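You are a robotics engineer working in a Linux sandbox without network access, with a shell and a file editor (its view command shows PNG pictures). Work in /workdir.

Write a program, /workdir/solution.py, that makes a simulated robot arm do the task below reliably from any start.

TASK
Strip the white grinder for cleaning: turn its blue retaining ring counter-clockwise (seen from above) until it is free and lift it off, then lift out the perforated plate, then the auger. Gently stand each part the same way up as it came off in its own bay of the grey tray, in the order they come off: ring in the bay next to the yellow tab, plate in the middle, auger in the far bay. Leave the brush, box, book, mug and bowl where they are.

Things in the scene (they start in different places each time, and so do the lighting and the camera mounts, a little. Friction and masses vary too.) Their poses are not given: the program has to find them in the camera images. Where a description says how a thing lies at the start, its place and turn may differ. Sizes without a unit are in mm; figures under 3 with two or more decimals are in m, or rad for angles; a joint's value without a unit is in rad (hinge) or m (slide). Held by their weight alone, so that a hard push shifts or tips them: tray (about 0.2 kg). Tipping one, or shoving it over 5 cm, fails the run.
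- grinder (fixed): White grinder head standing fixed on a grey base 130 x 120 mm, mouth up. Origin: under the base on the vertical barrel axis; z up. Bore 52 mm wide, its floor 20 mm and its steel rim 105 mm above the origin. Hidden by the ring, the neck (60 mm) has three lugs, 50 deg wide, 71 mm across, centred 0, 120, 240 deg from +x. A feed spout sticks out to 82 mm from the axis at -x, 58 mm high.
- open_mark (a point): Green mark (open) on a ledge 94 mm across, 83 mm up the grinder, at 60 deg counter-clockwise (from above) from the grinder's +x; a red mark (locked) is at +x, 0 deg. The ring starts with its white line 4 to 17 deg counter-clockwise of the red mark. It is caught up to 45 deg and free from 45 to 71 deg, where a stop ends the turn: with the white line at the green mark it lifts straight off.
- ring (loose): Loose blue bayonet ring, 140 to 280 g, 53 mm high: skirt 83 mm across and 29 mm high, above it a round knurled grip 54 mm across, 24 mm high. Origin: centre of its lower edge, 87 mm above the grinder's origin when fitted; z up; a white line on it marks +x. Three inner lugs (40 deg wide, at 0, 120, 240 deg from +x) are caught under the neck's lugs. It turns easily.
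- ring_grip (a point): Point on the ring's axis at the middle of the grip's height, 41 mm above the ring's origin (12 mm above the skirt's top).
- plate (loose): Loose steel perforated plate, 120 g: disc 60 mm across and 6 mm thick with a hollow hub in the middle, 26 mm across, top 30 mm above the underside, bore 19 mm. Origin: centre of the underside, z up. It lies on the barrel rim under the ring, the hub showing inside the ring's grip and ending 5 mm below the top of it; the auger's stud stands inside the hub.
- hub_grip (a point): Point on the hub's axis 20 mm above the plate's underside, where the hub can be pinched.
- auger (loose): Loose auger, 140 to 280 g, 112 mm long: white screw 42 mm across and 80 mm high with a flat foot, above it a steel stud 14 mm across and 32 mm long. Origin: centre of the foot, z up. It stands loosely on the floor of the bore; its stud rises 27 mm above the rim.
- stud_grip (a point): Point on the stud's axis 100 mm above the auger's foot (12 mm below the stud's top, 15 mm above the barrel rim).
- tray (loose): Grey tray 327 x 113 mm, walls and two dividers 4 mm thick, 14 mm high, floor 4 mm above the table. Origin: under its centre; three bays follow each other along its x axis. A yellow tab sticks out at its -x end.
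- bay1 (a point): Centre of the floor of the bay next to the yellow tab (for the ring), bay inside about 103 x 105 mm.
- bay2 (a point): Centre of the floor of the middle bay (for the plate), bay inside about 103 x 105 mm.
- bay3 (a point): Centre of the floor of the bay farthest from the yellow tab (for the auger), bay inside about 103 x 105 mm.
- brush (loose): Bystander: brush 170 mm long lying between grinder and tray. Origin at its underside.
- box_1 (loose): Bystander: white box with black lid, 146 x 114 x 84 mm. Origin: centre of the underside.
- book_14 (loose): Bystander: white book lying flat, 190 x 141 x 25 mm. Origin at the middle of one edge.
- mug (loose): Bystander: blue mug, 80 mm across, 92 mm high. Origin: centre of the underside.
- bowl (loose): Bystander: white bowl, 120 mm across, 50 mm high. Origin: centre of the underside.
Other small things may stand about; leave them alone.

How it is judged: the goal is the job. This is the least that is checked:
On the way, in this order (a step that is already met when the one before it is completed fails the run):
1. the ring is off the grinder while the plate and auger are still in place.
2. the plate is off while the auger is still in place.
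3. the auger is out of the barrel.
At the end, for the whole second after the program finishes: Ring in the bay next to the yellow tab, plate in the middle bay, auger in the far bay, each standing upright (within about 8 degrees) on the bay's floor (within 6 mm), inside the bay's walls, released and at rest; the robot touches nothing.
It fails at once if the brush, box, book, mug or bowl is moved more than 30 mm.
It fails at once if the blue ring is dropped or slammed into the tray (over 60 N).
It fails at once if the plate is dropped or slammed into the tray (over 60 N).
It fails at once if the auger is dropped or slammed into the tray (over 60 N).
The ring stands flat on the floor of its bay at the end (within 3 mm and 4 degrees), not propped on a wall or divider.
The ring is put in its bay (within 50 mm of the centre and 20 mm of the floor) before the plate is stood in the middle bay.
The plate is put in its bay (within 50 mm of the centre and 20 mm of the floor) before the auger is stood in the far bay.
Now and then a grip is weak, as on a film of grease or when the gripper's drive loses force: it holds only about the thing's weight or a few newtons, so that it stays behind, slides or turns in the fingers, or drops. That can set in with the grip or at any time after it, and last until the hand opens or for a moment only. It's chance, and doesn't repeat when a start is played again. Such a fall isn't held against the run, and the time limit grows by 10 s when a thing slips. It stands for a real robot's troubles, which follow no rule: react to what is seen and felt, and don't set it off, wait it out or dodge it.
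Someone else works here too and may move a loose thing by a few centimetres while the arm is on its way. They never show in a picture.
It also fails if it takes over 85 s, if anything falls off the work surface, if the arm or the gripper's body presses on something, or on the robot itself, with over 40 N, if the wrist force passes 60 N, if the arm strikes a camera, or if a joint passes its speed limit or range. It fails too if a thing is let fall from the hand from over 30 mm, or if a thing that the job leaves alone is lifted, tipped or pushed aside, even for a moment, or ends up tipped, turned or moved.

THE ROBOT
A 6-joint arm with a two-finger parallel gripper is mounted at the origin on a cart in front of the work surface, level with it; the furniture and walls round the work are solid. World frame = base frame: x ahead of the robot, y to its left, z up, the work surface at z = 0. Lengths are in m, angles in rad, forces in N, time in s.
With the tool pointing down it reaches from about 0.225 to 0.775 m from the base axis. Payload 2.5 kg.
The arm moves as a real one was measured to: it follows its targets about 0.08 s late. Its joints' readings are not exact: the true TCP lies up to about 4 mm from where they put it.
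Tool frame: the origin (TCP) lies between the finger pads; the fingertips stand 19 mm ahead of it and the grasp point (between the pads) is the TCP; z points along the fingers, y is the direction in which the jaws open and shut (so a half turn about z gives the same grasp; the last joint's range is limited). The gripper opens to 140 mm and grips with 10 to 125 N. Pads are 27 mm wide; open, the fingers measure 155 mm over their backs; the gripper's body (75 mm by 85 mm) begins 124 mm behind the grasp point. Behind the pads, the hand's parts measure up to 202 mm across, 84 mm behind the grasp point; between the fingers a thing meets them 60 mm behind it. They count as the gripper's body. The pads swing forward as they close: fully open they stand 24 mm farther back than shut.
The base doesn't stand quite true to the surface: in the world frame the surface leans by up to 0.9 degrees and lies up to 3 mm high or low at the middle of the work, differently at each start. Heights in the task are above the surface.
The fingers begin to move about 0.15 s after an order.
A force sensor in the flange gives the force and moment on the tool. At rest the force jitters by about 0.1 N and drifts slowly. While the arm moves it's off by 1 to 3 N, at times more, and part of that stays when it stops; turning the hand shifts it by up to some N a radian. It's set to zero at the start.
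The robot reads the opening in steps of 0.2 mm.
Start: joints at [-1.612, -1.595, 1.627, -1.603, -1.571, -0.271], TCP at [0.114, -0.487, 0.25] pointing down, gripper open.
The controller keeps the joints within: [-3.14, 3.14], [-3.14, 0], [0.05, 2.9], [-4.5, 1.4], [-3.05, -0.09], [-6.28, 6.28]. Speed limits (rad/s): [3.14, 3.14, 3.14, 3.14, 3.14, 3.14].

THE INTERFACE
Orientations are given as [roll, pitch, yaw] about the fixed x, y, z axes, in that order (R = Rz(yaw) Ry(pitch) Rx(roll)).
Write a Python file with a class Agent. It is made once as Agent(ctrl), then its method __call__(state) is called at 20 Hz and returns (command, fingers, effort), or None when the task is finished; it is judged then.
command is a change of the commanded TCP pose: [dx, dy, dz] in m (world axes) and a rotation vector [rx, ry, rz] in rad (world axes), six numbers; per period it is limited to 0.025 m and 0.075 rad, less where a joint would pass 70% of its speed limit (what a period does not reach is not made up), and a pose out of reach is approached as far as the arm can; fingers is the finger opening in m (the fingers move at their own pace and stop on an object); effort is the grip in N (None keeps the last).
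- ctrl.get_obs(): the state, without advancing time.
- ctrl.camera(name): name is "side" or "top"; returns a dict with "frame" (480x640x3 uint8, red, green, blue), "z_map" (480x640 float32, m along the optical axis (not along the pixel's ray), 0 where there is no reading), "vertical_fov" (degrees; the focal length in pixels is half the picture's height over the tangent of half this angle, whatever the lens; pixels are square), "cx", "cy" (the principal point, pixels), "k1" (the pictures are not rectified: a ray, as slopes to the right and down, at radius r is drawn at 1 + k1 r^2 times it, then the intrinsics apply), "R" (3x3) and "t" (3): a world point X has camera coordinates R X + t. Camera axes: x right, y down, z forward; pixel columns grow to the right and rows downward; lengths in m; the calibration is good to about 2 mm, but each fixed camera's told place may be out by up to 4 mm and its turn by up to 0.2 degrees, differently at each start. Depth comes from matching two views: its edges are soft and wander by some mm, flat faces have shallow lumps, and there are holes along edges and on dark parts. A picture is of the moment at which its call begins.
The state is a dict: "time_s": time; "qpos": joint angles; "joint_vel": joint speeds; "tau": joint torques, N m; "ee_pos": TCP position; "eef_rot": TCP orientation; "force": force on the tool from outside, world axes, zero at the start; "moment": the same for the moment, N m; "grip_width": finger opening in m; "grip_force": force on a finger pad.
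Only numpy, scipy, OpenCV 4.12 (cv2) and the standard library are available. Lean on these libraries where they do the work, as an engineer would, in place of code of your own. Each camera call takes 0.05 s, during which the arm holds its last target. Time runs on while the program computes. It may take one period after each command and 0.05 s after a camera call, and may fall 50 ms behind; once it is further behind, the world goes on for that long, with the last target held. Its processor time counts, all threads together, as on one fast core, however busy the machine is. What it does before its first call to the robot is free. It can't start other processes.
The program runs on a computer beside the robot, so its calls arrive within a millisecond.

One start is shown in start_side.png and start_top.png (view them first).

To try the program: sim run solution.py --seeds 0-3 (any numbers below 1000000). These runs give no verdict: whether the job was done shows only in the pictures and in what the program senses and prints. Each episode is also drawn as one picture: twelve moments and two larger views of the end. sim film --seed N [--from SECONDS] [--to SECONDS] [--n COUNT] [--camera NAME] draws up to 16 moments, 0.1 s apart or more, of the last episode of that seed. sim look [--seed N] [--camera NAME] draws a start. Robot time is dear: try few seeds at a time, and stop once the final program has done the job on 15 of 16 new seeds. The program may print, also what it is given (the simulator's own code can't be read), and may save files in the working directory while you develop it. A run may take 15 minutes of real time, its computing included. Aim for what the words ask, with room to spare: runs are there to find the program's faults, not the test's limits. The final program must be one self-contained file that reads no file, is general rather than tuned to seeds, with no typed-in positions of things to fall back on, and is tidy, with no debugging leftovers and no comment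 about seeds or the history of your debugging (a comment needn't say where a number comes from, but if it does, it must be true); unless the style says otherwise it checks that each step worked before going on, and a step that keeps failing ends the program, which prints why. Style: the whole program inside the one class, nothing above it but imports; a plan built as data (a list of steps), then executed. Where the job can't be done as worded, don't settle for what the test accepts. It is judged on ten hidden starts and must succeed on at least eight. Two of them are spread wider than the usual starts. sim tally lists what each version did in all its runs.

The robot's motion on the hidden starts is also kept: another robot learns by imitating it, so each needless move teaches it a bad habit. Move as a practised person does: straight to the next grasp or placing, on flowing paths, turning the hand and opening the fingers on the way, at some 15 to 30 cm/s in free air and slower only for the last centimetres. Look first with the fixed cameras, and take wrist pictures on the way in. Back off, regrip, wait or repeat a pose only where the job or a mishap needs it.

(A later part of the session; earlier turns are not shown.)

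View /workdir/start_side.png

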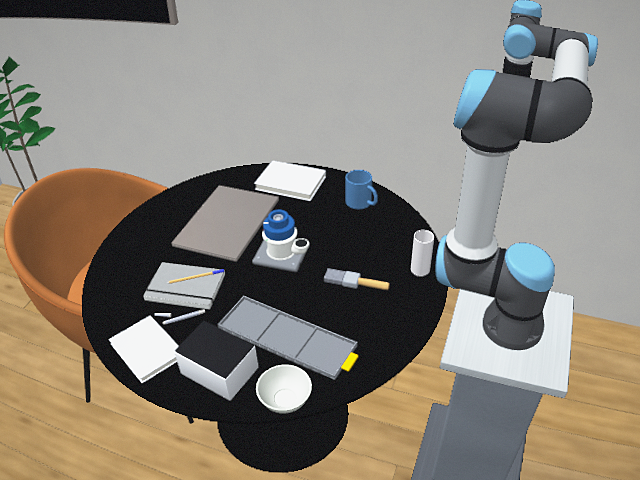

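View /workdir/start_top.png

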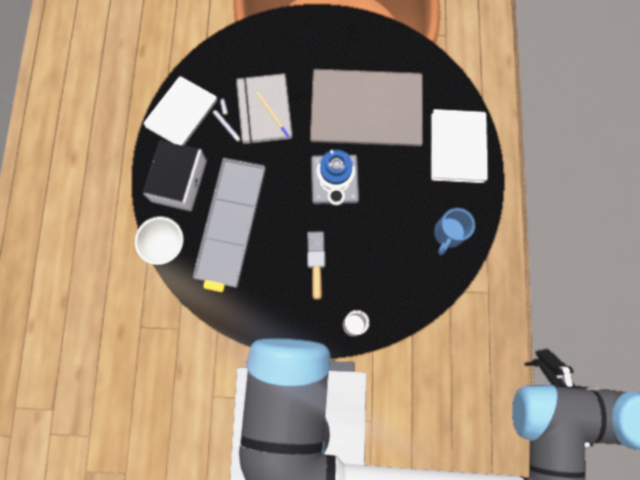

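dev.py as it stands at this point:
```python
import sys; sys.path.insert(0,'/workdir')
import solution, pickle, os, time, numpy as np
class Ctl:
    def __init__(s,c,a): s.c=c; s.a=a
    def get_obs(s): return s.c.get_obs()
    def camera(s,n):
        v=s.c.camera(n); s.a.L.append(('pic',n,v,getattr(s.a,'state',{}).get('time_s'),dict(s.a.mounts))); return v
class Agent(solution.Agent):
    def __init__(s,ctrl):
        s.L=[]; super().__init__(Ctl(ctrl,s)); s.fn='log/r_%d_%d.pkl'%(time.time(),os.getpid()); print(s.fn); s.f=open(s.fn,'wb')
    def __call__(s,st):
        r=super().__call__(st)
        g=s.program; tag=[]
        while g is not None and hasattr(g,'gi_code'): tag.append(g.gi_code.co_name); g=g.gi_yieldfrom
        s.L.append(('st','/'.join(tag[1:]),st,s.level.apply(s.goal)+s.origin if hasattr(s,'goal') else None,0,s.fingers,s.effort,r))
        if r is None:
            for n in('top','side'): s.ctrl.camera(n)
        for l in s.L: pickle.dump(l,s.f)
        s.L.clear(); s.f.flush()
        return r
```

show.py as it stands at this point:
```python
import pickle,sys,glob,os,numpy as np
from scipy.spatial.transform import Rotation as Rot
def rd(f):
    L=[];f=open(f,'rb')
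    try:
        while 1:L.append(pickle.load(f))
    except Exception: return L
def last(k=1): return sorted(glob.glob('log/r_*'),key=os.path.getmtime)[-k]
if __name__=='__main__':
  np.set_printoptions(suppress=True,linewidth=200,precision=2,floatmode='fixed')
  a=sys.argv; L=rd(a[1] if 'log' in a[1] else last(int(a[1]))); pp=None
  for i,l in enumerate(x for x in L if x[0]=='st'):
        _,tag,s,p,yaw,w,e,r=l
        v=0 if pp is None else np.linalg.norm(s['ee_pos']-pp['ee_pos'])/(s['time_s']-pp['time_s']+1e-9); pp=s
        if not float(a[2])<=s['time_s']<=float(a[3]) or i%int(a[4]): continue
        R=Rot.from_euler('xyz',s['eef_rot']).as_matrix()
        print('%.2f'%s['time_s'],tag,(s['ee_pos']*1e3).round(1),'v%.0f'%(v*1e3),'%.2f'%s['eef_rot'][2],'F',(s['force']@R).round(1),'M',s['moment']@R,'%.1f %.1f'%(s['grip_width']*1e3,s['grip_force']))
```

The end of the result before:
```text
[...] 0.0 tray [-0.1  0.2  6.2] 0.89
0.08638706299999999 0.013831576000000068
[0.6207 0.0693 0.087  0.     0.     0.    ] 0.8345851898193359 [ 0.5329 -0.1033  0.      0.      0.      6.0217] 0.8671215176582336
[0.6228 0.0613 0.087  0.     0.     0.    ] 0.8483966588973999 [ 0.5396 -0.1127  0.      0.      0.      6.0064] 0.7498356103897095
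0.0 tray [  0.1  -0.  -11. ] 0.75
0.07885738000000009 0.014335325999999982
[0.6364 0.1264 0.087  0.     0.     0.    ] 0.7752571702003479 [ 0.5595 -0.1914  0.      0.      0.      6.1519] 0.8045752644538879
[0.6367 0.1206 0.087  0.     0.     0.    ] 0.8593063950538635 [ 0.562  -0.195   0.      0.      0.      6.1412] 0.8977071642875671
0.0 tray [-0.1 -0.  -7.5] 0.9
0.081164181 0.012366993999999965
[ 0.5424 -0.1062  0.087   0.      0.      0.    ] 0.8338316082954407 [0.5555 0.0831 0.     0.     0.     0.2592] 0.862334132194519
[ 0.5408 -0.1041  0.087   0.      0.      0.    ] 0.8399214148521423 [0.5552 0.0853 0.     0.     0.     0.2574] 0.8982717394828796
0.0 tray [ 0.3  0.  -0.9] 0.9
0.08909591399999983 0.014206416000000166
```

```bash
cd /workdir; sim run dev.py --seeds 0-2
```

```text
seed 0: ran (8.27 s, 0.07 s of it while the program computed)
  peaks (forces smoothed over 0.04 s; joint_speed as a share of its limit): {'wrist_N': 7.16, 'joint_speed': 0.41}
  printed:
    log/r_1799217481_1196.pkl
    [0.517  0.1729 0.087  0.     0.     0.    ] 0.8722659349441528 [ 0.5243 -0.2439  0.      0.      0.      0.177 ] 0.8560409545898438
    [0.5074 0.1762 0.087  0.     0.     0.    ] 0.9048871397972107 [ 0.5172 -0.2345  0.      0.      0.      0.1818] 0.903174102306366
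    6.9 s: unlock ring: the ring slipped: no stop was felt
seed 1: ran (23.22 s, 0.07 s of it while the program computed)
  peaks (forces smoothed over 0.04 s; joint_speed as a share of its limit): {'wrist_N': 19.92, 'joint_speed': 0.42}
  printed:
    log/r_1799217481_1198.pkl
    [ 0.5537 -0.108   0.087   0.      0.      0.    ] 0.8450982570648193 [0.4859 0.2252 0.     0.     0.     6.2075] 0.8572763800621033
    [ 0.5537 -0.1155  0.087   0.      0.      0.    ] 0.8780746459960938 [0.4885 0.2178 0.     0.     0.     6.2088] 0.7696768045425415
    turned 47.311636899903014 axis [-0.61384468 -0.9600118 ]
    4.87 tray [ 0.  -0.   1.3] 0.77
    7.27 tray [-0.   0.3  0.4] 0.68
    ring touch [ 0.06786751  0.03029306 -0.75705423]
    11.52 tray [ 0.1 -0.3  1. ] 0.77
    13.67 tray [ 0.1 -0.2 -0. ] 0.72
    plate touch [-0.0918338  -0.00626214 -0.28206397]
    17.72 tray [-0.3  0.4 -0.6] 0.77
    20.02 tray [ 0.1 -0.6 -3.8] 0.73
    auger touch [-0.0788835   0.01475083 -0.29695213]
seed 2: ran (22.62 s, 0.07 s of it while the program computed)
  peaks (forces smoothed over 0.04 s; joint_speed as a share of its limit): {'wrist_N': 18.73, 'joint_speed': 0.39}; upsets: ['tray was moved 19 mm at 7.2 s']
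  printed:
    log/r_1799217481_1197.pkl
    [0.5679 0.1755 0.087  0.     0.     0.    ] 0.820938766002655 [ 0.5429 -0.0823  0.      0.      0.      5.9275] 0.851372480392456
    [0.5652 0.1812 0.087  0.     0.     0.    ] 0.8906550407409668 [ 0.5459 -0.0738  0.      0.      0.      5.93  ] 0.9041995406150818
    turned 50.75761554166797 axis [-4.75205321 -7.74121754]
    5.77 tray [0.5 0.  4.9] 0.74
    7.72 tray [16.6 -9.7  0.2] 0.8
    ring touch [-1.0944569  -0.12287773 -0.03741104]
    11.42 tray [ 0.3 -0.3  4.3] 0.66
    13.32 tray [-0.5 -0.3 -2.4] 0.83
    plate touch [ 0.14520234 -0.06051626  0.08217196]
    17.12 tray [1.3 0.3 3.9] 0.66
    19.42 tray [-0.8  0.1 -1.1] 0.8
    auger touch [ 0.00850282 -0.09743998 -0.08266763]
seed 0 drawn, picture: /workdir/pics/film_12_0.png
seed 1 drawn, picture: /workdir/pics/film_12_1.png
seed 2 drawn, picture: /workdir/pics/film_12_2.png
3 run
```

```bash
cd /workdir; python3 show.py log/r_1799217481_1196.pkl 3.2 7.5 1;echo;  python3 show.py log/r_1799217481_1197.pkl 3.2 9.5 1;echo; python3 show.py log/r_1799217481_1198.pkl 2.8 5.5 1
```

View /workdir/pics/film_12_2.png

```text
3.22 reach [505.70 160.80 193.20] v168 -2.18 F [ 0.00 -6.80 -1.00] M [ 0.24 -0.08 -0.01] 88.1 0.0
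3.27 reach [508.50 165.50 188.30] v149 -2.18 F [-1.00 -6.70 -1.00] M [ 0.24 -0.10 -0.01] 88.1 0.0
3.32 reach [510.50 169.00 183.10] v131 -2.18 F [-0.20 -7.40  0.10] M [ 0.24 -0.09 -0.02] 88.1 0.0
3.37 reach [511.80 171.20 178.00] v114 -2.18 F [ 0.50 -6.90  0.10] M [ 0.24 -0.09 -0.02] 88.1 0.0
3.42 reach [512.30 172.10 173.20] v99 -2.18 F [ 0.10 -5.90  0.10] M [ 0.23 -0.03 -0.01] 88.1 0.0
3.47 reach [512.40 172.40 168.90] v86 -2.18 F [-0.30 -5.60 -0.00] M [ 0.24 -0.01 -0.01] 88.1 0.0
3.52 reach [512.50 172.50 165.10] v75 -2.18 F [-0.50 -6.20  0.70] M [ 0.25  0.01 -0.01] 88.1 0.0
3.57 reach [512.50 172.50 161.90] v64 -2.18 F [ 0.50 -6.70  0.20] M [ 0.25  0.02 -0.02] 88.1 0.0
3.62 reach [512.50 172.50 159.20] v55 -2.18 F [ 0.50 -6.60  1.10] M [ 0.25  0.03 -0.01] 88.1 0.0
3.67 reach [512.50 172.50 156.80] v48 -2.18 F [ 0.20 -6.50  0.40] M [ 0.25  0.03 -0.01] 88.1 0.0
3.72 reach [512.50 172.60 154.60] v43 -2.18 F [ 0.00 -6.40  0.40] M [ 0.25  0.01 -0.02] 88.1 0.0
3.77 reach [512.50 172.60 152.60] v40 -2.18 F [ 0.10 -6.70 -0.00] M [ 0.25  0.02 -0.02] 88.1 0.0
3.82 reach [512.50 172.60 150.60] v40 -2.18 F [-0.40 -7.30 -0.10] M [ 0.27  0.02 -0.02] 88.1 0.0
3.87 reach [512.50 172.60 148.60] v40 -2.18 F [ 0.10 -6.70  0.10] M [ 0.25  0.03 -0.01] 88.1 0.0
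3.92 reach [512.50 172.60 146.70] v40 -2.18 F [-0.30 -6.50  0.50] M [ 0.24  0.02 -0.01] 88.1 0.0
3.97 reach [512.50 172.60 144.80] v37 -2.18 F [ 0.10 -6.20  0.50] M [ 0.24  0.02 -0.01] 88.1 0.0
4.02 grip [512.50 172.60 143.40] v29 -2.18 F [-0.40 -5.60 -0.10] M [ 0.23  0.02 -0.01] 88.1 0.0
4.07 grip [512.40 172.70 142.40] v20 -2.18 F [-0.40 -6.10 -0.40] M [ 0.25  0.00 -0.01] 88.1 0.0
4.12 grip [512.40 172.70 141.90] v8 -2.18 F [-0.20 -6.50  0.10] M [ 0.24  0.01 -0.01] 88.1 0.0
4.17 grip [512.50 172.70 141.90] v2 -2.18 F [-0.20 -6.20 -0.10] M [ 0.24  0.01 -0.02] 88.1 0.0
4.22 grip [512.50 172.70 141.90] v1 -2.18 F [-0.70 -6.50 -0.20] M [ 0.25 -0.01 -0.02] 78.2 0.0
4.27 grip [512.50 172.70 141.90] v0 -2.18 F [-0.50 -6.30  0.00] M [ 0.25  0.01 -0.02] 65.8 0.0
4.32 grip [512.50 172.70 141.90] v0 -2.18 F [-0.80 -5.60 -0.30] M [ 0.32 -0.02 -0.02] 53.1 0.5
4.37 unlock [512.70 172.70 142.10] v6 -2.18 F [-0.20 -6.40 -1.60] M [ 0.33 -0.04 -0.02] 51.8 28.9
4.42 unlock [512.70 172.70 142.20] v0 -2.18 F [-0.40 -6.10 -2.50] M [0.24 0.01 0.01] 51.8 28.9
4.47 unlock [512.70 172.70 142.10] v1 -2.18 F [-0.30 -6.10 -2.10] M [0.22 0.03 0.01] 51.8 28.9
4.52 unlock [512.70 172.70 142.10] v0 -2.17 F [ 0.20 -6.00 -2.30] M [0.19 0.05 0.02] 51.8 29.0
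4.57 unlock [512.60 172.70 142.10] v0 -2.15 F [-0.20 -6.40 -1.60] M [ 0.22  0.03 -0.00] 51.8 29.0
4.62 unlock [512.60 172.70 142.10] v0 -2.12 F [ 0.70 -5.50 -1.60] M [0.17 0.03 0.01] 51.8 28.9
4.67 unlock [512.60 172.70 142.20] v0 -2.08 F [ 0.70 -5.90  0.60] M [ 0.22 -0.02 -0.01] 51.8 27.6
4.72 unlock [512.50 172.70 142.10] v2 -2.04 F [ 0.50 -5.40 -1.00] M [ 0.19  0.02 -0.00] 52.0 20.9
4.77 unlock [512.50 172.70 142.10] v0 -2.00 F [ 1.50 -4.80 -0.50] M [0.14 0.03 0.01] 52.2 20.2
4.82 unlock [512.50 172.70 142.10] v0 -1.95 F [ 0.50 -4.80 -0.10] M [0.12 0.01 0.01] 52.2 20.1
4.87 unlock [512.50 172.70 142.10] v0 -1.91 F [ 0.90 -4.50 -0.50] M [0.09 0.00 0.01] 52.2 20.1
4.92 unlock [512.50 172.70 142.10] v2 -1.87 F [-0.00 -2.70 -1.50] M [-0.44 -0.01  0.03] 52.2 20.0
4.97 unlock [512.30 172.80 142.00] v3 -1.82 F [ 0.70 -0.50 -2.30] M [-0.92  0.06  0.05] 52.2 20.1
5.02 unlock [512.20 172.80 142.00] v3 -1.78 F [ 0.80  0.50 -2.00] M [-1.23 -0.00  0.06] 52.2 20.1
5.07 unlock [512.00 172.90 142.00] v3 -1.73 F [ 1.00  1.10 -1.60] M [-1.40 -0.01  0.06] 52.2 20.1
5.12 unlock [511.80 172.90 142.00] v3 -1.69 F [ 0.60  3.10 -1.90] M [-1.56  0.02  0.07] 52.2 20.1
5.17 unlock [511.60 172.90 142.00] v4 -1.64 F [ 1.80  4.10 -1.70] M [-1.84 -0.04  0.10] 52.2 20.1
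5.22 unlock [511.40 172.90 142.00] v5 -1.60 F [ 0.60  3.80 -2.70] M [-2.09 -0.16  0.10] 52.2 20.1
5.27 unlock [511.20 173.00 141.90] v5 -1.55 F [ 0.60  4.60 -2.30] M [-2.29 -0.20  0.10] 52.2 20.1
5.32 unlock [511.00 173.00 141.90] v4 -1.50 F [-0.60  5.40 -0.60] M [-2.38 -0.26  0.10] 52.2 20.1
5.37 unlock [510.80 173.00 141.90] v4 -1.46 F [-1.30  6.10 -2.10] M [-2.35 -0.41  0.09] 52.2 20.1
5.42 unlock [510.60 173.00 141.90] v4 -1.42 F [-1.80  6.40 -0.70] M [-2.30 -0.48  0.08] 52.2 20.1
5.47 unlock [510.40 173.00 141.90] v4 -1.38 F [-1.80  6.70 -1.30] M [-2.27 -0.48  0.08] 52.2 20.1
5.52 unlock [510.20 172.90 141.90] v4 -1.34 F [-0.90  7.40 -1.70] M [-2.37 -0.41  0.09] 52.2 20.1
5.57 unlock [510.00 172.90 141.90] v4 -1.31 F [-1.10  7.30 -1.10] M [-2.34 -0.35  0.09] 52.2 20.1
5.62 unlock [509.80 172.80 141.90] v4 -1.29 F [-1.90  7.20 -0.80] M [-2.25 -0.31  0.09] 52.2 20.1
5.67 unlock [509.70 172.80 141.90] v3 -1.26 F [-1.30  6.10 -0.70] M [-2.17 -0.29  0.12] 52.2 20.1
5.72 unlock [509.50 172.70 141.90] v3 -1.24 F [-0.10  6.10  0.10] M [-2.01 -0.06  0.16] 52.2 20.2
5.77 unlock [509.40 172.60 142.00] v3 -1.22 F [-0.70  6.10 -0.20] M [-1.95 -0.08  0.16] 52.2 20.1
5.82 unlock [509.30 172.60 142.00] v2 -1.20 F [-1.20  6.00 -0.20] M [-1.85 -0.09  0.16] 52.2 20.1
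5.87 unlock [509.20 172.50 142.00] v3 -1.18 F [-0.80  5.70 -0.50] M [-1.77 -0.09  0.14] 52.4 20.1
5.92 unlock [509.10 172.50 142.00] v2 -1.16 F [-0.40  5.80 -0.50] M [-1.72 -0.05  0.14] 52.4 20.1
5.97 unlock [509.00 172.40 142.10] v2 -1.14 F [-0.60  5.60 -1.00] M [-1.64 -0.07  0.13] 52.4 20.1
6.02 unlock [508.90 172.40 142.10] v2 -1.12 F [-1.90  5.80 -0.30] M [-1.60 -0.08  0.09] 52.7 20.1
6.07 unlock [508.70 172.40 142.10] v2 -1.10 F [-2.00  5.50 -0.40] M [-1.53 -0.08  0.08] 52.7 20.1
6.12 unlock [508.70 172.30 142.10] v2 -1.08 F [-2.00  5.80  0.30] M [-1.52 -0.08  0.06] 52.7 20.1
6.17 unlock [508.50 172.30 142.10] v2 -1.06 F [-1.80  6.00 -0.50] M [-1.45 -0.09  0.04] 52.7 20.0
6.22 unlock [508.40 172.30 142.10] v2 -1.04 F [-0.70  6.20 -0.30] M [-1.44 -0.06  0.04] 52.7 19.6
6.27 unlock [508.40 172.20 142.10] v2 -1.02 F [-1.60  6.60  0.30] M [-1.41 -0.09  0.01] 52.7 18.9
6.32 unlock [508.30 172.20 142.20] v2 -1.00 F [-2.00  6.30 -0.40] M [-1.37 -0.10 -0.01] 52.7 17.9
6.37 unlock [508.20 172.10 142.20] v2 -0.98 F [-1.90  5.60  0.10] M [-1.20 -0.08 -0.03] 52.7 16.0
6.42 unlock [508.10 172.10 142.20] v2 -0.96 F [-2.60  6.70  0.20] M [-1.41 -0.10 -0.04] 52.7 12.6
6.47 unlock [508.00 172.00 142.20] v2 -0.94 F [-2.50  6.70 -0.50] M [-1.38 -0.09  0.00] 52.4 13.3
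6.52 unlock [507.90 172.00 142.20] v2 -0.92 F [-2.90  7.10 -0.50] M [-1.38 -0.27  0.03] 52.2 18.8
6.57 unlock [507.80 172.00 142.20] v2 -0.90 F [-3.30  7.20 -0.30] M [-1.33 -0.37  0.03] 52.2 19.9
6.62 unlock [507.70 172.00 142.20] v2 -0.88 F [-3.80  6.30 -0.60] M [-1.33 -0.30  0.06] 52.2 20.0
6.67 unlock [507.60 171.90 142.20] v2 -0.86 F [-2.90  6.10 -0.20] M [-1.35 -0.21  0.08] 52.2 20.0
6.72 unlock [507.50 171.80 142.20] v3 -0.84 F [-3.20  6.70 -0.60] M [-1.43 -0.25  0.12] 52.2 20.4
6.77 unlock [507.40 171.80 142.20] v2 -0.82 F [-3.50  7.50  0.10] M [-1.49 -0.24  0.13] 52.2 20.9
6.82 unlock [507.30 171.70 142.20] v2 -0.80 F [-3.30  6.90  0.30] M [-1.34 -0.14  0.15] 52.2 21.9
6.87  [507.30 171.60 142.20] v2 -0.78 F [-3.90  6.50 -0.40] M [-1.28 -0.16  0.15] 52.2 23.1

3.22 reach [548.90 150.50 201.90] v214 -2.16 F [ 2.30 -0.50  0.20] M [ 0.01 -0.09 -0.04] 88.1 0.0
3.27 reach [553.70 157.50 197.60] v191 -2.16 F [ 1.70  0.20 -0.10] M [ 0.01 -0.09 -0.03] 88.1 0.0
3.32 reach [557.70 163.40 193.00] v169 -2.16 F [ 1.50 -0.60 -0.60] M [ 0.02 -0.10 -0.03] 88.1 0.0
3.37 reach [560.90 168.10 188.10] v150 -2.16 F [ 1.20  0.00 -0.40] M [ 0.02 -0.11 -0.02] 88.1 0.0
3.42 reach [563.20 171.60 183.00] v132 -2.16 F [ 0.90  0.00 -0.10] M [ 0.02 -0.11 -0.03] 88.1 0.0
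3.47 reach [564.60 173.80 177.80] v116 -2.16 F [ 1.50  0.80 -0.40] M [ 0.02 -0.10 -0.04] 88.1 0.0
3.52 reach [565.30 174.80 173.10] v98 -2.16 F [ 0.60 -0.30 -0.40] M [ 0.01 -0.05 -0.04] 88.1 0.0
3.57 reach [565.50 175.10 168.70] v88 -2.16 F [ 1.10  0.60 -0.10] M [ 0.02 -0.00 -0.04] 88.1 0.0
3.62 reach [565.50 175.20 164.90] v76 -2.16 F [ 2.40  0.00 -0.30] M [ 0.02  0.02 -0.03] 88.1 0.0
3.67 reach [565.60 175.20 161.70] v65 -2.16 F [ 2.50 -0.10 -0.20] M [ 0.02  0.02 -0.03] 88.1 0.0
3.72 reach [565.60 175.20 158.90] v56 -2.16 F [ 2.50  0.20 -0.10] M [ 0.03  0.02 -0.03] 88.1 0.0
3.77 reach [565.60 175.20 156.50] v48 -2.16 F [ 1.80  1.20 -0.30] M [ 0.01  0.02 -0.02] 88.1 0.0
3.82 reach [565.60 175.30 154.40] v43 -2.16 F [ 1.70  0.90 -0.90] M [ 0.02  0.02 -0.03] 88.1 0.0
3.87 reach [565.70 175.30 152.40] v40 -2.16 F [ 1.80  0.20 -0.90] M [ 0.02  0.02 -0.03] 88.1 0.0
3.92 reach [565.70 175.30 150.40] v40 -2.16 F [ 1.60  0.60 -0.70] M [ 0.01  0.02 -0.03] 88.1 0.0
3.97 reach [565.70 175.30 148.40] v40 -2.16 F [ 1.70  0.20 -0.30] M [ 0.02  0.02 -0.04] 88.1 0.0
4.02 reach [565.70 175.40 146.40] v40 -2.16 F [1.80 0.20 0.50] M [ 0.01  0.02 -0.03] 88.1 0.0
4.07 reach [565.80 175.40 144.60] v37 -2.16 F [ 1.50 -1.00  0.30] M [ 0.02  0.02 -0.02] 88.1 0.0
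4.12 grip [565.70 175.40 143.10] v30 -2.16 F [ 2.10 -0.10 -0.50] M [ 0.01  0.02 -0.03] 88.1 0.0
4.17 grip [565.70 175.40 142.10] v20 -2.16 F [2.40 0.60 0.10] M [ 0.02  0.02 -0.03] 88.1 0.0
4.22 grip [565.70 175.40 141.60] v8 -2.16 F [ 1.70  0.30 -0.30] M [ 0.01  0.01 -0.02] 88.1 0.0
4.27 grip [565.70 175.40 141.60] v2 -2.16 F [ 1.80  0.10 -0.70] M [ 0.01  0.01 -0.03] 88.1 0.0
4.32 grip [565.70 175.40 141.60] v1 -2.16 F [ 1.70  0.40 -0.70] M [ 0.03  0.02 -0.04] 78.2 0.0
4.37 grip [565.70 175.40 141.60] v0 -2.16 F [ 1.90 -0.10 -0.50] M [ 0.02  0.01 -0.03] 65.8 0.0
4.42 grip [565.60 175.50 141.60] v3 -2.16 F [ 1.00 -0.00 -2.00] M [ 1.86 -0.02 -0.11] 53.4 6.8
4.47 grip [565.80 175.40 141.80] v6 -2.16 F [ 1.50  0.40 -2.00] M [-0.01  0.02 -0.03] 53.1 11.4
4.52 unlock [565.90 175.30 141.90] v4 -2.16 F [ 2.30  1.20 -3.90] M [-0.32  0.25 -0.03] 52.0 28.7
4.57 unlock [565.90 175.30 141.90] v0 -2.16 F [ 1.90  1.30 -4.10] M [-0.34  0.25  0.04] 52.0 28.7
4.62 unlock [565.90 175.40 141.90] v1 -2.15 F [ 1.80  1.00 -3.90] M [-0.37  0.15  0.02] 52.0 28.6
4.67 unlock [565.80 175.40 141.90] v1 -2.14 F [ 1.60  1.20 -3.40] M [-0.40  0.11  0.01] 52.0 28.6
4.72 unlock [565.80 175.40 141.90] v1 -2.12 F [ 2.00  1.20 -3.70] M [-0.63  0.19  0.03] 52.0 28.6
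4.77 unlock [565.60 175.50 141.90] v4 -2.09 F [ 2.10  3.60 -3.90] M [-1.29  0.44  0.08] 52.0 28.7
4.82 unlock [565.30 175.60 141.90] v6 -2.06 F [ 1.40  6.40 -5.50] M [-2.28  0.36  0.16] 52.0 28.8
4.87 unlock [565.00 175.90 141.90] v9 -2.02 F [ 1.40  9.30 -6.70] M [-3.28  0.08  0.20] 52.0 29.0
4.92 unlock [564.60 176.20 142.00] v9 -1.97 F [ 1.20 11.50 -7.00] M [-3.99 -0.15  0.23] 52.0 29.0
4.97 unlock [564.20 176.40 142.00] v9 -1.93 F [ 0.70 13.30 -7.40] M [-4.45 -0.30  0.24] 52.0 29.1
5.02 unlock [563.90 176.50 142.00] v8 -1.88 F [-0.80 14.00 -6.40] M [-4.65 -0.42  0.25] 52.0 29.1
5.07 unlock [563.50 176.60 142.00] v8 -1.84 F [-0.00 14.10 -6.50] M [-4.81 -0.43  0.21] 52.0 29.1
5.12 unlock [563.10 176.70 142.00] v8 -1.79 F [ 0.20 13.80 -5.90] M [-4.79 -0.47  0.21] 52.0 29.1
5.17 unlock [562.70 176.80 142.00] v8 -1.75 F [-1.50 13.60 -5.50] M [-4.74 -0.93  0.23] 52.0 29.0
5.22 unlock [562.30 176.90 142.10] v8 -1.70 F [-2.20 14.40 -5.30] M [-4.96 -1.14  0.28] 52.0 29.0
5.27 unlock [561.90 177.00 142.10] v9 -1.66 F [-2.90 14.50 -6.30] M [-5.24 -1.21  0.29] 52.0 29.1
5.32 unlock [561.40 177.10 142.10] v9 -1.61 F [-3.80 15.30 -5.70] M [-5.54 -1.31  0.29] 52.0 29.1
5.37 unlock [560.90 177.20 142.10] v10 -1.57 F [-4.80 16.50 -6.20] M [-5.71 -1.49  0.32] 52.0 29.2
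5.42 unlock [560.50 177.30 142.10] v9 -1.52 F [-6.10 16.70 -6.80] M [-5.70 -1.86  0.31] 52.0 29.2
5.47 unlock [560.00 177.40 142.10] v9 -1.48 F [-5.50 15.60 -5.90] M [-5.56 -2.12  0.27] 52.0 29.1
5.52 unlock [559.60 177.50 142.20] v9 -1.43 F [-6.50 16.10 -6.10] M [-5.46 -2.21  0.27] 52.0 29.1
5.57 unlock [559.10 177.50 142.20] v9 -1.39 F [-7.10 14.60 -5.40] M [-5.25 -2.22  0.24] 52.0 29.0
5.62 unlock [558.80 177.50 142.30] v8 -1.35 F [-5.60 13.60 -4.20] M [-4.96 -1.97  0.22] 52.0 28.9
5.67 unlock [558.40 177.30 142.20] v8 -1.31 F [-3.60 13.20 -1.70] M [-5.02 -1.41  0.45] 52.0 28.8
5.72 unlock [557.80 177.00 142.10] v13 -1.29 F [-1.80 14.10 -2.70] M [-5.14 -0.82  0.52] 52.0 28.8
5.77 carry [558.10 176.90 142.20] v5 -1.31 F [-1.20  7.80 -0.40] M [-2.89 -0.81  0.01] 52.0 28.6
5.87 carry [558.50 177.10 142.50] v6 -1.36 F [-0.80  5.60  3.50] M [-1.91 -0.64  0.00] 52.0 28.5
5.92 carry [558.60 177.10 143.30] v17 -1.36 F [-1.70  4.70  4.00] M [-1.53 -0.72  0.02] 52.0 28.5
5.97 carry [558.60 177.00 145.40] v43 -1.36 F [-2.20  4.10  4.60] M [-1.31 -0.70  0.02] 52.0 28.5
6.02 carry [558.60 177.00 149.30] v77 -1.36 F [-2.00  3.70  4.70] M [-1.30 -0.71  0.02] 52.0 28.5
6.07 carry [558.60 177.00 154.50] v104 -1.36 F [-1.60  4.40  3.50] M [-1.32 -0.59  0.02] 52.0 28.5
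6.12 carry [558.70 176.80 160.80] v126 -1.36 F [-0.00  0.00  3.50] M [ 0.07 -0.08 -0.00] 52.0 28.6
6.17 carry [559.10 176.60 168.30] v150 -1.36 F [ 0.40 -0.10  2.90] M [ 0.05  0.03 -0.00] 52.0 28.6
6.22 carry [559.20 176.50 176.70] v168 -1.36 F [ 0.70 -0.40  3.00] M [-0.00  0.02 -0.01] 52.0 28.6
6.27 carry [559.20 176.40 185.60] v178 -1.36 F [2.20 0.30 2.20] M [ 0.01  0.02 -0.02] 52.0 28.6
6.32 carry [559.30 176.20 193.60] v161 -1.36 F [ 0.00 -0.50  1.20] M [ 0.07 -0.06 -0.01] 52.0 28.6
6.37 carry [558.70 175.20 200.00] v129 -1.36 F [-2.10 -1.10  1.80] M [ 0.19 -0.20 -0.01] 52.0 28.6
6.42 carry [557.00 172.10 204.70] v118 -1.36 F [-1.50 -1.10  2.10] M [ 0.21 -0.25  0.00] 52.0 28.6
6.47 carry [553.80 166.60 208.20] v145 -1.36 F [-2.00 -1.40  1.50] M [ 0.21 -0.22 -0.01] 52.0 28.6
6.52 carry [549.40 158.80 210.60] v185 -1.36 F [-0.30 -1.00  1.70] M [ 0.17 -0.19  0.00] 52.0 28.6
6.57 carry [544.00 149.00 211.90] v225 -1.36 F [-0.80 -2.10  2.40] M [ 0.17 -0.14 -0.00] 52.0 28.6
6.62 carry [537.70 137.80 212.10] v259 -1.36 F [1.10 0.30 2.80] M [ 0.05 -0.04 -0.00] 52.0 28.6
6.67 carry [531.00 125.90 211.40] v273 -1.36 F [0.80 0.90 3.00] M [ 0.02  0.00 -0.00] 52.0 28.6
6.72 carry [524.20 113.80 209.90] v277 -1.36 F [-0.50 -1.80  3.70] M [-0.00  0.04 -0.01] 52.0 28.6
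6.77 carry [517.50 101.90 207.80] v278 -1.36 F [-0.10 -2.00  2.50] M [-0.01  0.01 -0.01] 52.0 28.6
6.82 carry [510.80  90.00 205.10] v278 -1.36 F [-0.20 -2.10  1.00] M [-0.02  0.03  0.00] 52.0 28.6
6.87 carry [504.20  78.20 201.80] v278 -1.36 F [ 0.00 -0.80  0.70] M [-0.00  0.03  0.00] 52.0 28.6
6.92 carry [497.60  66.60 198.10] v278 -1.36 F [0.60 0.10 0.60] M [-0.02  0.02 -0.01] 52.0 28.6
6.97 carry [491.10  55.10 193.80] v278 -1.36 F [ 0.70 -0.30  1.90] M [-0.02  0.04 -0.00] 52.0 28.6
7.02 carry [484.70  43.70 189.00] v278 -1.36 F [ 0.50 -0.60  2.00] M [-0.02  0.04 -0.00] 52.0 28.6
7.07 carry [478.40  32.50 183.70] v278 -1.36 F [-0.00  0.40  2.10] M [-0.01  0.04  0.00] 52.0 28.6
7.12 carry [472.30  21.60 177.80] v278 -1.36 F [ 0.10 -1.60  1.30] M [-0.03  0.05  0.01] 52.0 28.6
7.17 carry [466.30  10.90 171.20] v278 -1.36 F [ 0.50 -0.60  1.30] M [-0.04  0.05 -0.01] 52.0 28.6
7.22 carry [460.50   0.70 163.90] v277 -1.36 F [ 0.30 -0.30  1.80] M [-0.05  0.06 -0.00] 52.0 28.6
7.27 carry [455.10  -9.10 155.70] v277 -1.36 F [ 1.50  0.50 -0.10] M [-0.07  0.08  0.00] 52.0 28.6
7.32 carry [450.00 -18.10 146.60] v276 -1.36 F [0.90 2.40 2.00] M [-0.09  0.12  0.01] 52.0 28.6
7.37 carry [445.50 -26.00 136.80] v267 -1.36 F [0.60 1.20 2.00] M [-0.16  0.21  0.00] 52.0 28.6
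7.42 carry [441.90 -32.20 127.00] v243 -1.36 F [2.10 0.70 2.70] M [-0.16  0.21  0.00] 52.0 28.6
7.47 carry [439.30 -36.60 117.60] v215 -1.36 F [1.40 0.60 2.80] M [-0.15  0.18 -0.00] 52.0 28.6
7.52 carry [437.60 -39.50 108.90] v185 -1.36 F [ 1.20 -0.30  3.20] M [-0.12  0.14 -0.00] 52.0 28.6
7.57 carry [436.60 -41.10 101.10] v160 -1.36 F [0.60 0.60 2.20] M [-0.09  0.12  0.01] 52.0 28.6
7.62 carry [436.10 -41.80  94.30] v139 -1.36 F [1.50 0.30 2.00] M [-0.07  0.07 -0.02] 52.0 28.6
7.67 carry [436.00 -42.00  88.30] v119 -1.36 F [ 0.50 -0.50  2.90] M [-0.03  0.03 -0.01] 52.0 28.6
7.72 set_down [436.00 -42.00  83.20] v102 -1.36 F [ 0.60 -0.20  3.90] M [-0.01  0.03 -0.01] 52.0 28.6
7.82 set_down [436.00 -42.00  77.70] v55 -1.36 F [-0.60  0.80  2.10] M [-0.07 -0.08  0.00] 52.0 28.6
7.87 set_down [436.80 -42.70  76.20] v36 -1.36 F [-0.00  0.80  1.90] M [-0.02 -0.02  0.00] 52.0 28.6
7.92 set_down [437.80 -43.60  74.40] v45 -1.36 F [0.70 0.30 2.10] M [-0.01  0.01 -0.00] 52.0 28.6
7.97 set_down [438.80 -44.50  72.50] v48 -1.36 F [0.80 0.10 1.80] M [-0.02  0.01 -0.01] 52.0 28.6
8.02 set_down [439.80 -45.50  70.50] v49 -1.36 F [ 0.70 -0.00  1.70] M [-0.02  0.01 -0.00] 52.0 28.6
8.07 set_down [440.80 -46.50  68.40] v49 -1.36 F [-0.70  0.20  1.30] M [-0.02  0.02  0.01] 52.0 28.6
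8.12 set_down [441.80 -47.50  66.40] v49 -1.36 F [-0.10 -0.10  1.40] M [-0.02  0.01 -0.00] 52.0 28.6
8.17 set_down [442.80 -48.40  64.50] v48 -1.36 F [0.90 0.10 2.40] M [-0.02  0.01 -0.01] 52.0 28.6
8.22 set_down [443.80 -49.40  62.70] v44 -1.36 F [0.30 0.40 2.60] M [-0.02  0.03  0.00] 52.0 28.6
8.27 set_down [444.80 -50.40  61.30] v40 -1.36 F [0.10 0.80 2.70] M [-0.02  0.03 -0.02] 52.0 28.6
8.32 set_down [445.80 -51.10  60.10] v34 -1.36 F [0.50 0.10 2.70] M [-0.02  0.07 -0.01] 52.0 28.6
8.37 set_down [446.80 -51.30  59.20] v28 -1.36 F [0.20 0.40 2.30] M [-0.00  0.05 -0.01] 52.0 28.6
8.42 set_down [447.80 -51.40  58.40] v26 -1.36 F [ 0.70 -0.30  2.30] M [-0.02  0.02 -0.02] 52.0 28.6
8.47 set_down [448.80 -51.40  57.70] v25 -1.36 F [ 0.90 -0.80  2.30] M [-0.01  0.01 -0.01] 52.0 28.6
8.52 set_down [449.80 -51.40  56.90] v25 -1.36 F [ 0.90 -0.00  2.20] M [-0.01  0.01 -0.01] 52.0 28.6
8.57 set_down [450.80 -51.40  56.20] v25 -1.36 F [0.80 0.20 2.70] M [-0.00  0.02 -0.01] 52.0 28.6
8.62 set_down [451.90 -51.60  55.80] v24 -1.36 F [ -1.30   4.90 -17.00] M [-1.98 -0.58  0.02] 52.0 30.1
8.67 release [452.90 -51.90  55.80] v19 -1.36 F [ -1.50   3.90 -19.50] M [-2.02 -0.60  0.03] 52.0 30.2
8.72 release [452.60 -51.90  56.00] v6 -1.36 F [ 1.50 -0.60 -4.70] M [ 0.05  0.32 -0.04] 52.0 29.1
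8.77 release [452.40 -51.80  56.10] v5 -1.36 F [ 1.40 -0.70 -2.50] M [ 0.23  0.26 -0.03] 52.0 29.0
8.82 release [452.30 -51.80  56.10] v1 -1.36 F [ 1.70 -1.40 -3.00] M [ 0.28  0.26 -0.03] 52.0 29.0
8.87 reach [452.00 -51.70  55.90] v8 -1.36 F [ 0.40 -0.10 -0.40] M [-0.01  0.01 -0.01] 61.9 0.0
8.92 reach [451.90 -51.60  55.90] v3 -1.36 F [0.80 0.00 0.50] M [-0.02  0.02 -0.01] 74.3 0.0
8.97 reach [451.80 -51.60  56.80] v18 -1.36 F [ 0.40 -0.00  1.00] M [-0.00  0.02 -0.00] 86.3 0.0
9.02 reach [451.70 -51.60  59.00] v43 -1.36 F [0.60 0.80 1.10] M [-0.02  0.04 -0.01] 87.9 0.0
9.07 reach [451.60 -51.60  63.00] v80 -1.36 F [0.60 0.10 1.60] M [-0.00  0.04  0.00] 88.1 0.0
9.12 reach [451.60 -51.70  69.00] v120 -1.36 F [ 0.60 -0.10  0.80] M [-0.01  0.03 -0.01] 88.1 0.0
9.17 reach [451.60 -51.70  77.00] v160 -1.36 F [2.00 0.20 2.00] M [-0.02  0.05 -0.03] 88.1 0.0
9.22 reach [452.00 -51.20  86.70] v194 -1.36 F [1.50 0.00 2.20] M [-0.11  0.15 -0.01] 88.1 0.0
9.27 reach [453.30 -48.90  97.20] v217 -1.36 F [2.10 0.80 1.10] M [-0.16  0.22 -0.00] 88.1 0.0
9.32 reach [455.80 -44.10 108.00] v242 -1.36 F [ 2.00  1.50 -0.10] M [-0.14  0.21 -0.00] 88.1 0.0
9.37 reach [459.60 -36.90 118.40] v264 -1.36 F [ 0.70  0.70 -0.40] M [-0.08  0.17 -0.01] 78.0 0.0
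9.42 reach [464.20 -27.90 127.70] v274 -1.36 F [ 0.70  1.00 -0.70] M [-0.05  0.11 -0.02] 65.5 0.0
9.47 reach [469.10 -17.90 135.80] v276 -1.36 F [ 0.50 -0.40  0.10] M [-0.03  0.07 -0.01] 53.8 0.0

2.82 reach [ 555.60 -109.90  165.30] v85 -2.27 F [ 3.80  3.40 -0.20] M [0.01 0.02 0.03] 88.1 0.0
2.87 reach [ 555.60 -109.90  161.70] v73 -2.27 F [3.10 3.60 0.10] M [0.01 0.02 0.04] 88.1 0.0
2.92 reach [ 555.60 -109.90  158.50] v63 -2.27 F [4.10 3.50 0.40] M [0.03 0.01 0.04] 88.1 0.0
2.97 reach [ 555.60 -109.90  155.80] v55 -2.27 F [ 4.00  3.80 -0.10] M [0.01 0.02 0.05] 88.1 0.0
3.02 reach [ 555.50 -110.00  153.40] v47 -2.27 F [ 3.50  3.20 -0.00] M [0.01 0.04 0.04] 88.1 0.0
3.07 reach [ 555.50 -110.00  151.30] v42 -2.27 F [ 3.70  3.60 -0.40] M [0.01 0.03 0.04] 88.1 0.0
3.12 reach [ 555.50 -110.00  149.30] v40 -2.27 F [ 3.20  2.90 -0.20] M [0.02 0.01 0.03] 88.1 0.0
3.17 reach [ 555.50 -110.00  147.40] v39 -2.27 F [ 3.50  3.30 -0.10] M [0.02 0.01 0.04] 88.1 0.0
3.22 reach [ 555.50 -110.00  145.40] v39 -2.27 F [ 3.10  3.00 -0.10] M [0.01 0.02 0.02] 88.1 0.0
3.27 reach [ 555.50 -110.00  143.40] v39 -2.27 F [3.40 3.20 0.30] M [0.01 0.01 0.03] 88.1 0.0
3.32 reach [ 555.50 -110.00  141.60] v37 -2.27 F [3.70 3.60 0.30] M [0.01 0.01 0.04] 88.1 0.0
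3.37 grip [ 555.40 -110.00  140.20] v29 -2.27 F [3.80 3.90 0.10] M [0.01 0.00 0.04] 88.1 0.0
3.42 grip [ 555.30 -109.90  139.20] v20 -2.27 F [ 3.10  3.40 -0.10] M [0.01 0.01 0.05] 88.1 0.0
3.47 grip [ 555.30 -109.90  138.70] v8 -2.27 F [ 3.50  3.40 -0.20] M [0.01 0.02 0.04] 88.1 0.0
3.52 grip [ 555.40 -109.90  138.70] v1 -2.27 F [ 3.40  3.60 -0.20] M [0.02 0.02 0.04] 88.1 0.0
3.57 grip [ 555.40 -110.00  138.70] v1 -2.27 F [3.40 3.40 0.30] M [0.02 0.01 0.04] 78.2 0.0
3.62 grip [ 555.40 -110.00  138.70] v0 -2.27 F [3.10 3.40 0.10] M [0.02 0.01 0.05] 65.8 0.0
3.67 grip [ 555.40 -110.00  138.70] v0 -2.27 F [ 3.60  3.70 -3.10] M [-0.63  0.10  0.06] 53.1 1.7
3.72 unlock [ 555.60 -110.00  139.00] v7 -2.27 F [ 3.40  3.30 -2.70] M [-0.09 -0.04  0.04] 51.5 28.4
3.77 unlock [ 555.60 -110.00  139.00] v0 -2.27 F [ 2.70  3.50 -2.00] M [-0.01 -0.11  0.07] 51.5 28.4
3.82 unlock [ 555.50 -109.90  139.00] v1 -2.26 F [ 2.20  3.30 -1.80] M [-0.09 -0.20  0.07] 51.5 28.4
3.87 unlock [ 555.50 -109.90  139.00] v1 -2.25 F [ 2.60  4.00 -1.90] M [-0.17 -0.22  0.07] 51.5 28.4
3.92 unlock [ 555.50 -109.80  139.00] v1 -2.23 F [ 2.50  4.20 -2.20] M [-0.20 -0.22  0.07] 51.5 28.4
3.97 unlock [ 555.50 -109.80  139.00] v1 -2.21 F [ 2.40  3.60 -1.50] M [-0.20 -0.23  0.07] 51.5 28.3
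4.02 unlock [ 555.50 -109.80  139.00] v1 -2.17 F [ 2.20  3.90 -1.90] M [-0.21 -0.24  0.07] 51.5 28.3
4.07 unlock [ 555.50 -109.70  139.00] v1 -2.13 F [ 1.00  3.40 -2.20] M [-0.21 -0.25  0.06] 51.5 28.3
4.12 unlock [ 555.50 -109.70  139.00] v1 -2.09 F [ 1.60  2.50 -2.40] M [-0.19 -0.24  0.05] 51.5 28.3
4.17 unlock [ 555.50 -109.70  139.10] v1 -2.04 F [ 1.60  3.40 -1.90] M [-0.20 -0.23  0.07] 51.5 28.3
4.22 unlock [ 555.40 -109.70  139.10] v1 -2.00 F [ 2.00  2.70 -1.50] M [-0.18 -0.25  0.06] 51.5 28.3
4.27 unlock [ 555.40 -109.70  139.10] v1 -1.95 F [ 1.20  2.30 -2.00] M [-0.18 -0.24  0.06] 51.5 28.3
4.32 unlock [ 555.40 -109.60  139.10] v1 -1.91 F [ 0.90  2.00 -1.60] M [-0.16 -0.23  0.05] 51.5 28.3
4.37 unlock [ 555.40 -109.60  139.10] v1 -1.86 F [ 0.80  2.60 -2.70] M [-0.35 -0.30  0.07] 51.5 28.3
4.42 unlock [ 555.30 -109.50  139.10] v1 -1.82 F [ 0.60  2.70 -2.30] M [-0.48 -0.41  0.07] 51.5 28.3
4.47 unlock [ 555.30 -109.50  139.10] v2 -1.77 F [-0.20  3.60 -2.20] M [-0.76 -0.46  0.06] 51.5 28.4
4.52 unlock [ 555.10 -109.40  139.10] v3 -1.73 F [-0.80  4.10 -3.30] M [-1.25 -0.53  0.08] 51.8 28.4
4.57 unlock [ 555.00 -109.30  139.10] v4 -1.68 F [-1.50  4.80 -3.80] M [-1.62 -0.68  0.10] 51.8 28.5
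4.62 unlock [ 554.80 -109.20  139.10] v4 -1.64 F [-1.30  5.60 -4.10] M [-1.78 -0.69  0.10] 51.8 28.5
4.67 unlock [ 554.60 -109.20  139.10] v3 -1.59 F [-1.40  5.10 -2.80] M [-1.73 -0.72  0.08] 51.8 28.5
4.72 unlock [ 554.50 -109.10  139.10] v3 -1.55 F [-2.40  4.70 -2.90] M [-1.67 -0.93  0.07] 51.8 28.4
4.77 unlock [ 554.00 -109.00  139.10] v10 -1.50 F [-6.10 12.50 -9.60] M [-4.70 -2.02  0.50] 51.8 29.1
4.82 unlock [ 553.30 -108.80  139.10] v15 -1.47 F [-6.70 14.80 -9.70] M [-5.46 -2.09  0.68] 51.8 29.3
4.87 carry [ 553.40 -108.90  139.10] v3 -1.49 F [-2.50  7.10 -3.20] M [-2.69 -0.90  0.23] 51.8 28.6
4.97 carry [ 554.30 -109.20  139.30] v9 -1.55 F [0.90 2.00 3.40] M [-0.36 -0.08  0.00] 51.5 28.2
5.02 carry [ 554.30 -109.10  140.10] v16 -1.55 F [0.60 1.10 2.90] M [-0.12 -0.04 -0.00] 51.5 28.2
5.07 carry [ 554.30 -109.10  142.20] v42 -1.55 F [0.60 1.30 3.70] M [-0.03 -0.02  0.02] 51.5 28.2
5.12 carry [ 554.40 -109.10  146.00] v76 -1.55 F [0.10 0.80 3.00] M [-0.03 -0.02  0.02] 51.5 28.2
5.17 carry [ 554.40 -109.10  151.20] v104 -1.55 F [0.00 1.40 2.90] M [-0.14 -0.06  0.01] 51.5 28.2
5.22 carry [ 554.60 -109.20  157.40] v124 -1.55 F [-0.50  0.50  3.40] M [0.04 0.01 0.01] 51.5 28.2
5.27 carry [ 554.70 -109.20  164.70] v145 -1.55 F [-0.10  0.50  4.20] M [0.03 0.01 0.02] 51.5 28.2
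5.32 carry [ 554.90 -109.20  173.00] v166 -1.55 F [0.20 1.30 2.20] M [0.02 0.02 0.00] 51.5 28.2
5.37 carry [ 555.10 -109.30  181.70] v175 -1.55 F [0.50 1.00 1.70] M [0.03 0.01 0.02] 51.5 28.2
5.42 carry [ 555.30 -109.30  189.60] v157 -1.55 F [1.20 0.50 2.00] M [0.06 0.07 0.01] 51.5 28.2
5.47 carry [ 555.00 -108.50  195.70] v123 -1.55 F [1.80 0.40 1.40] M [0.14 0.27 0.01] 51.5 28.2
```

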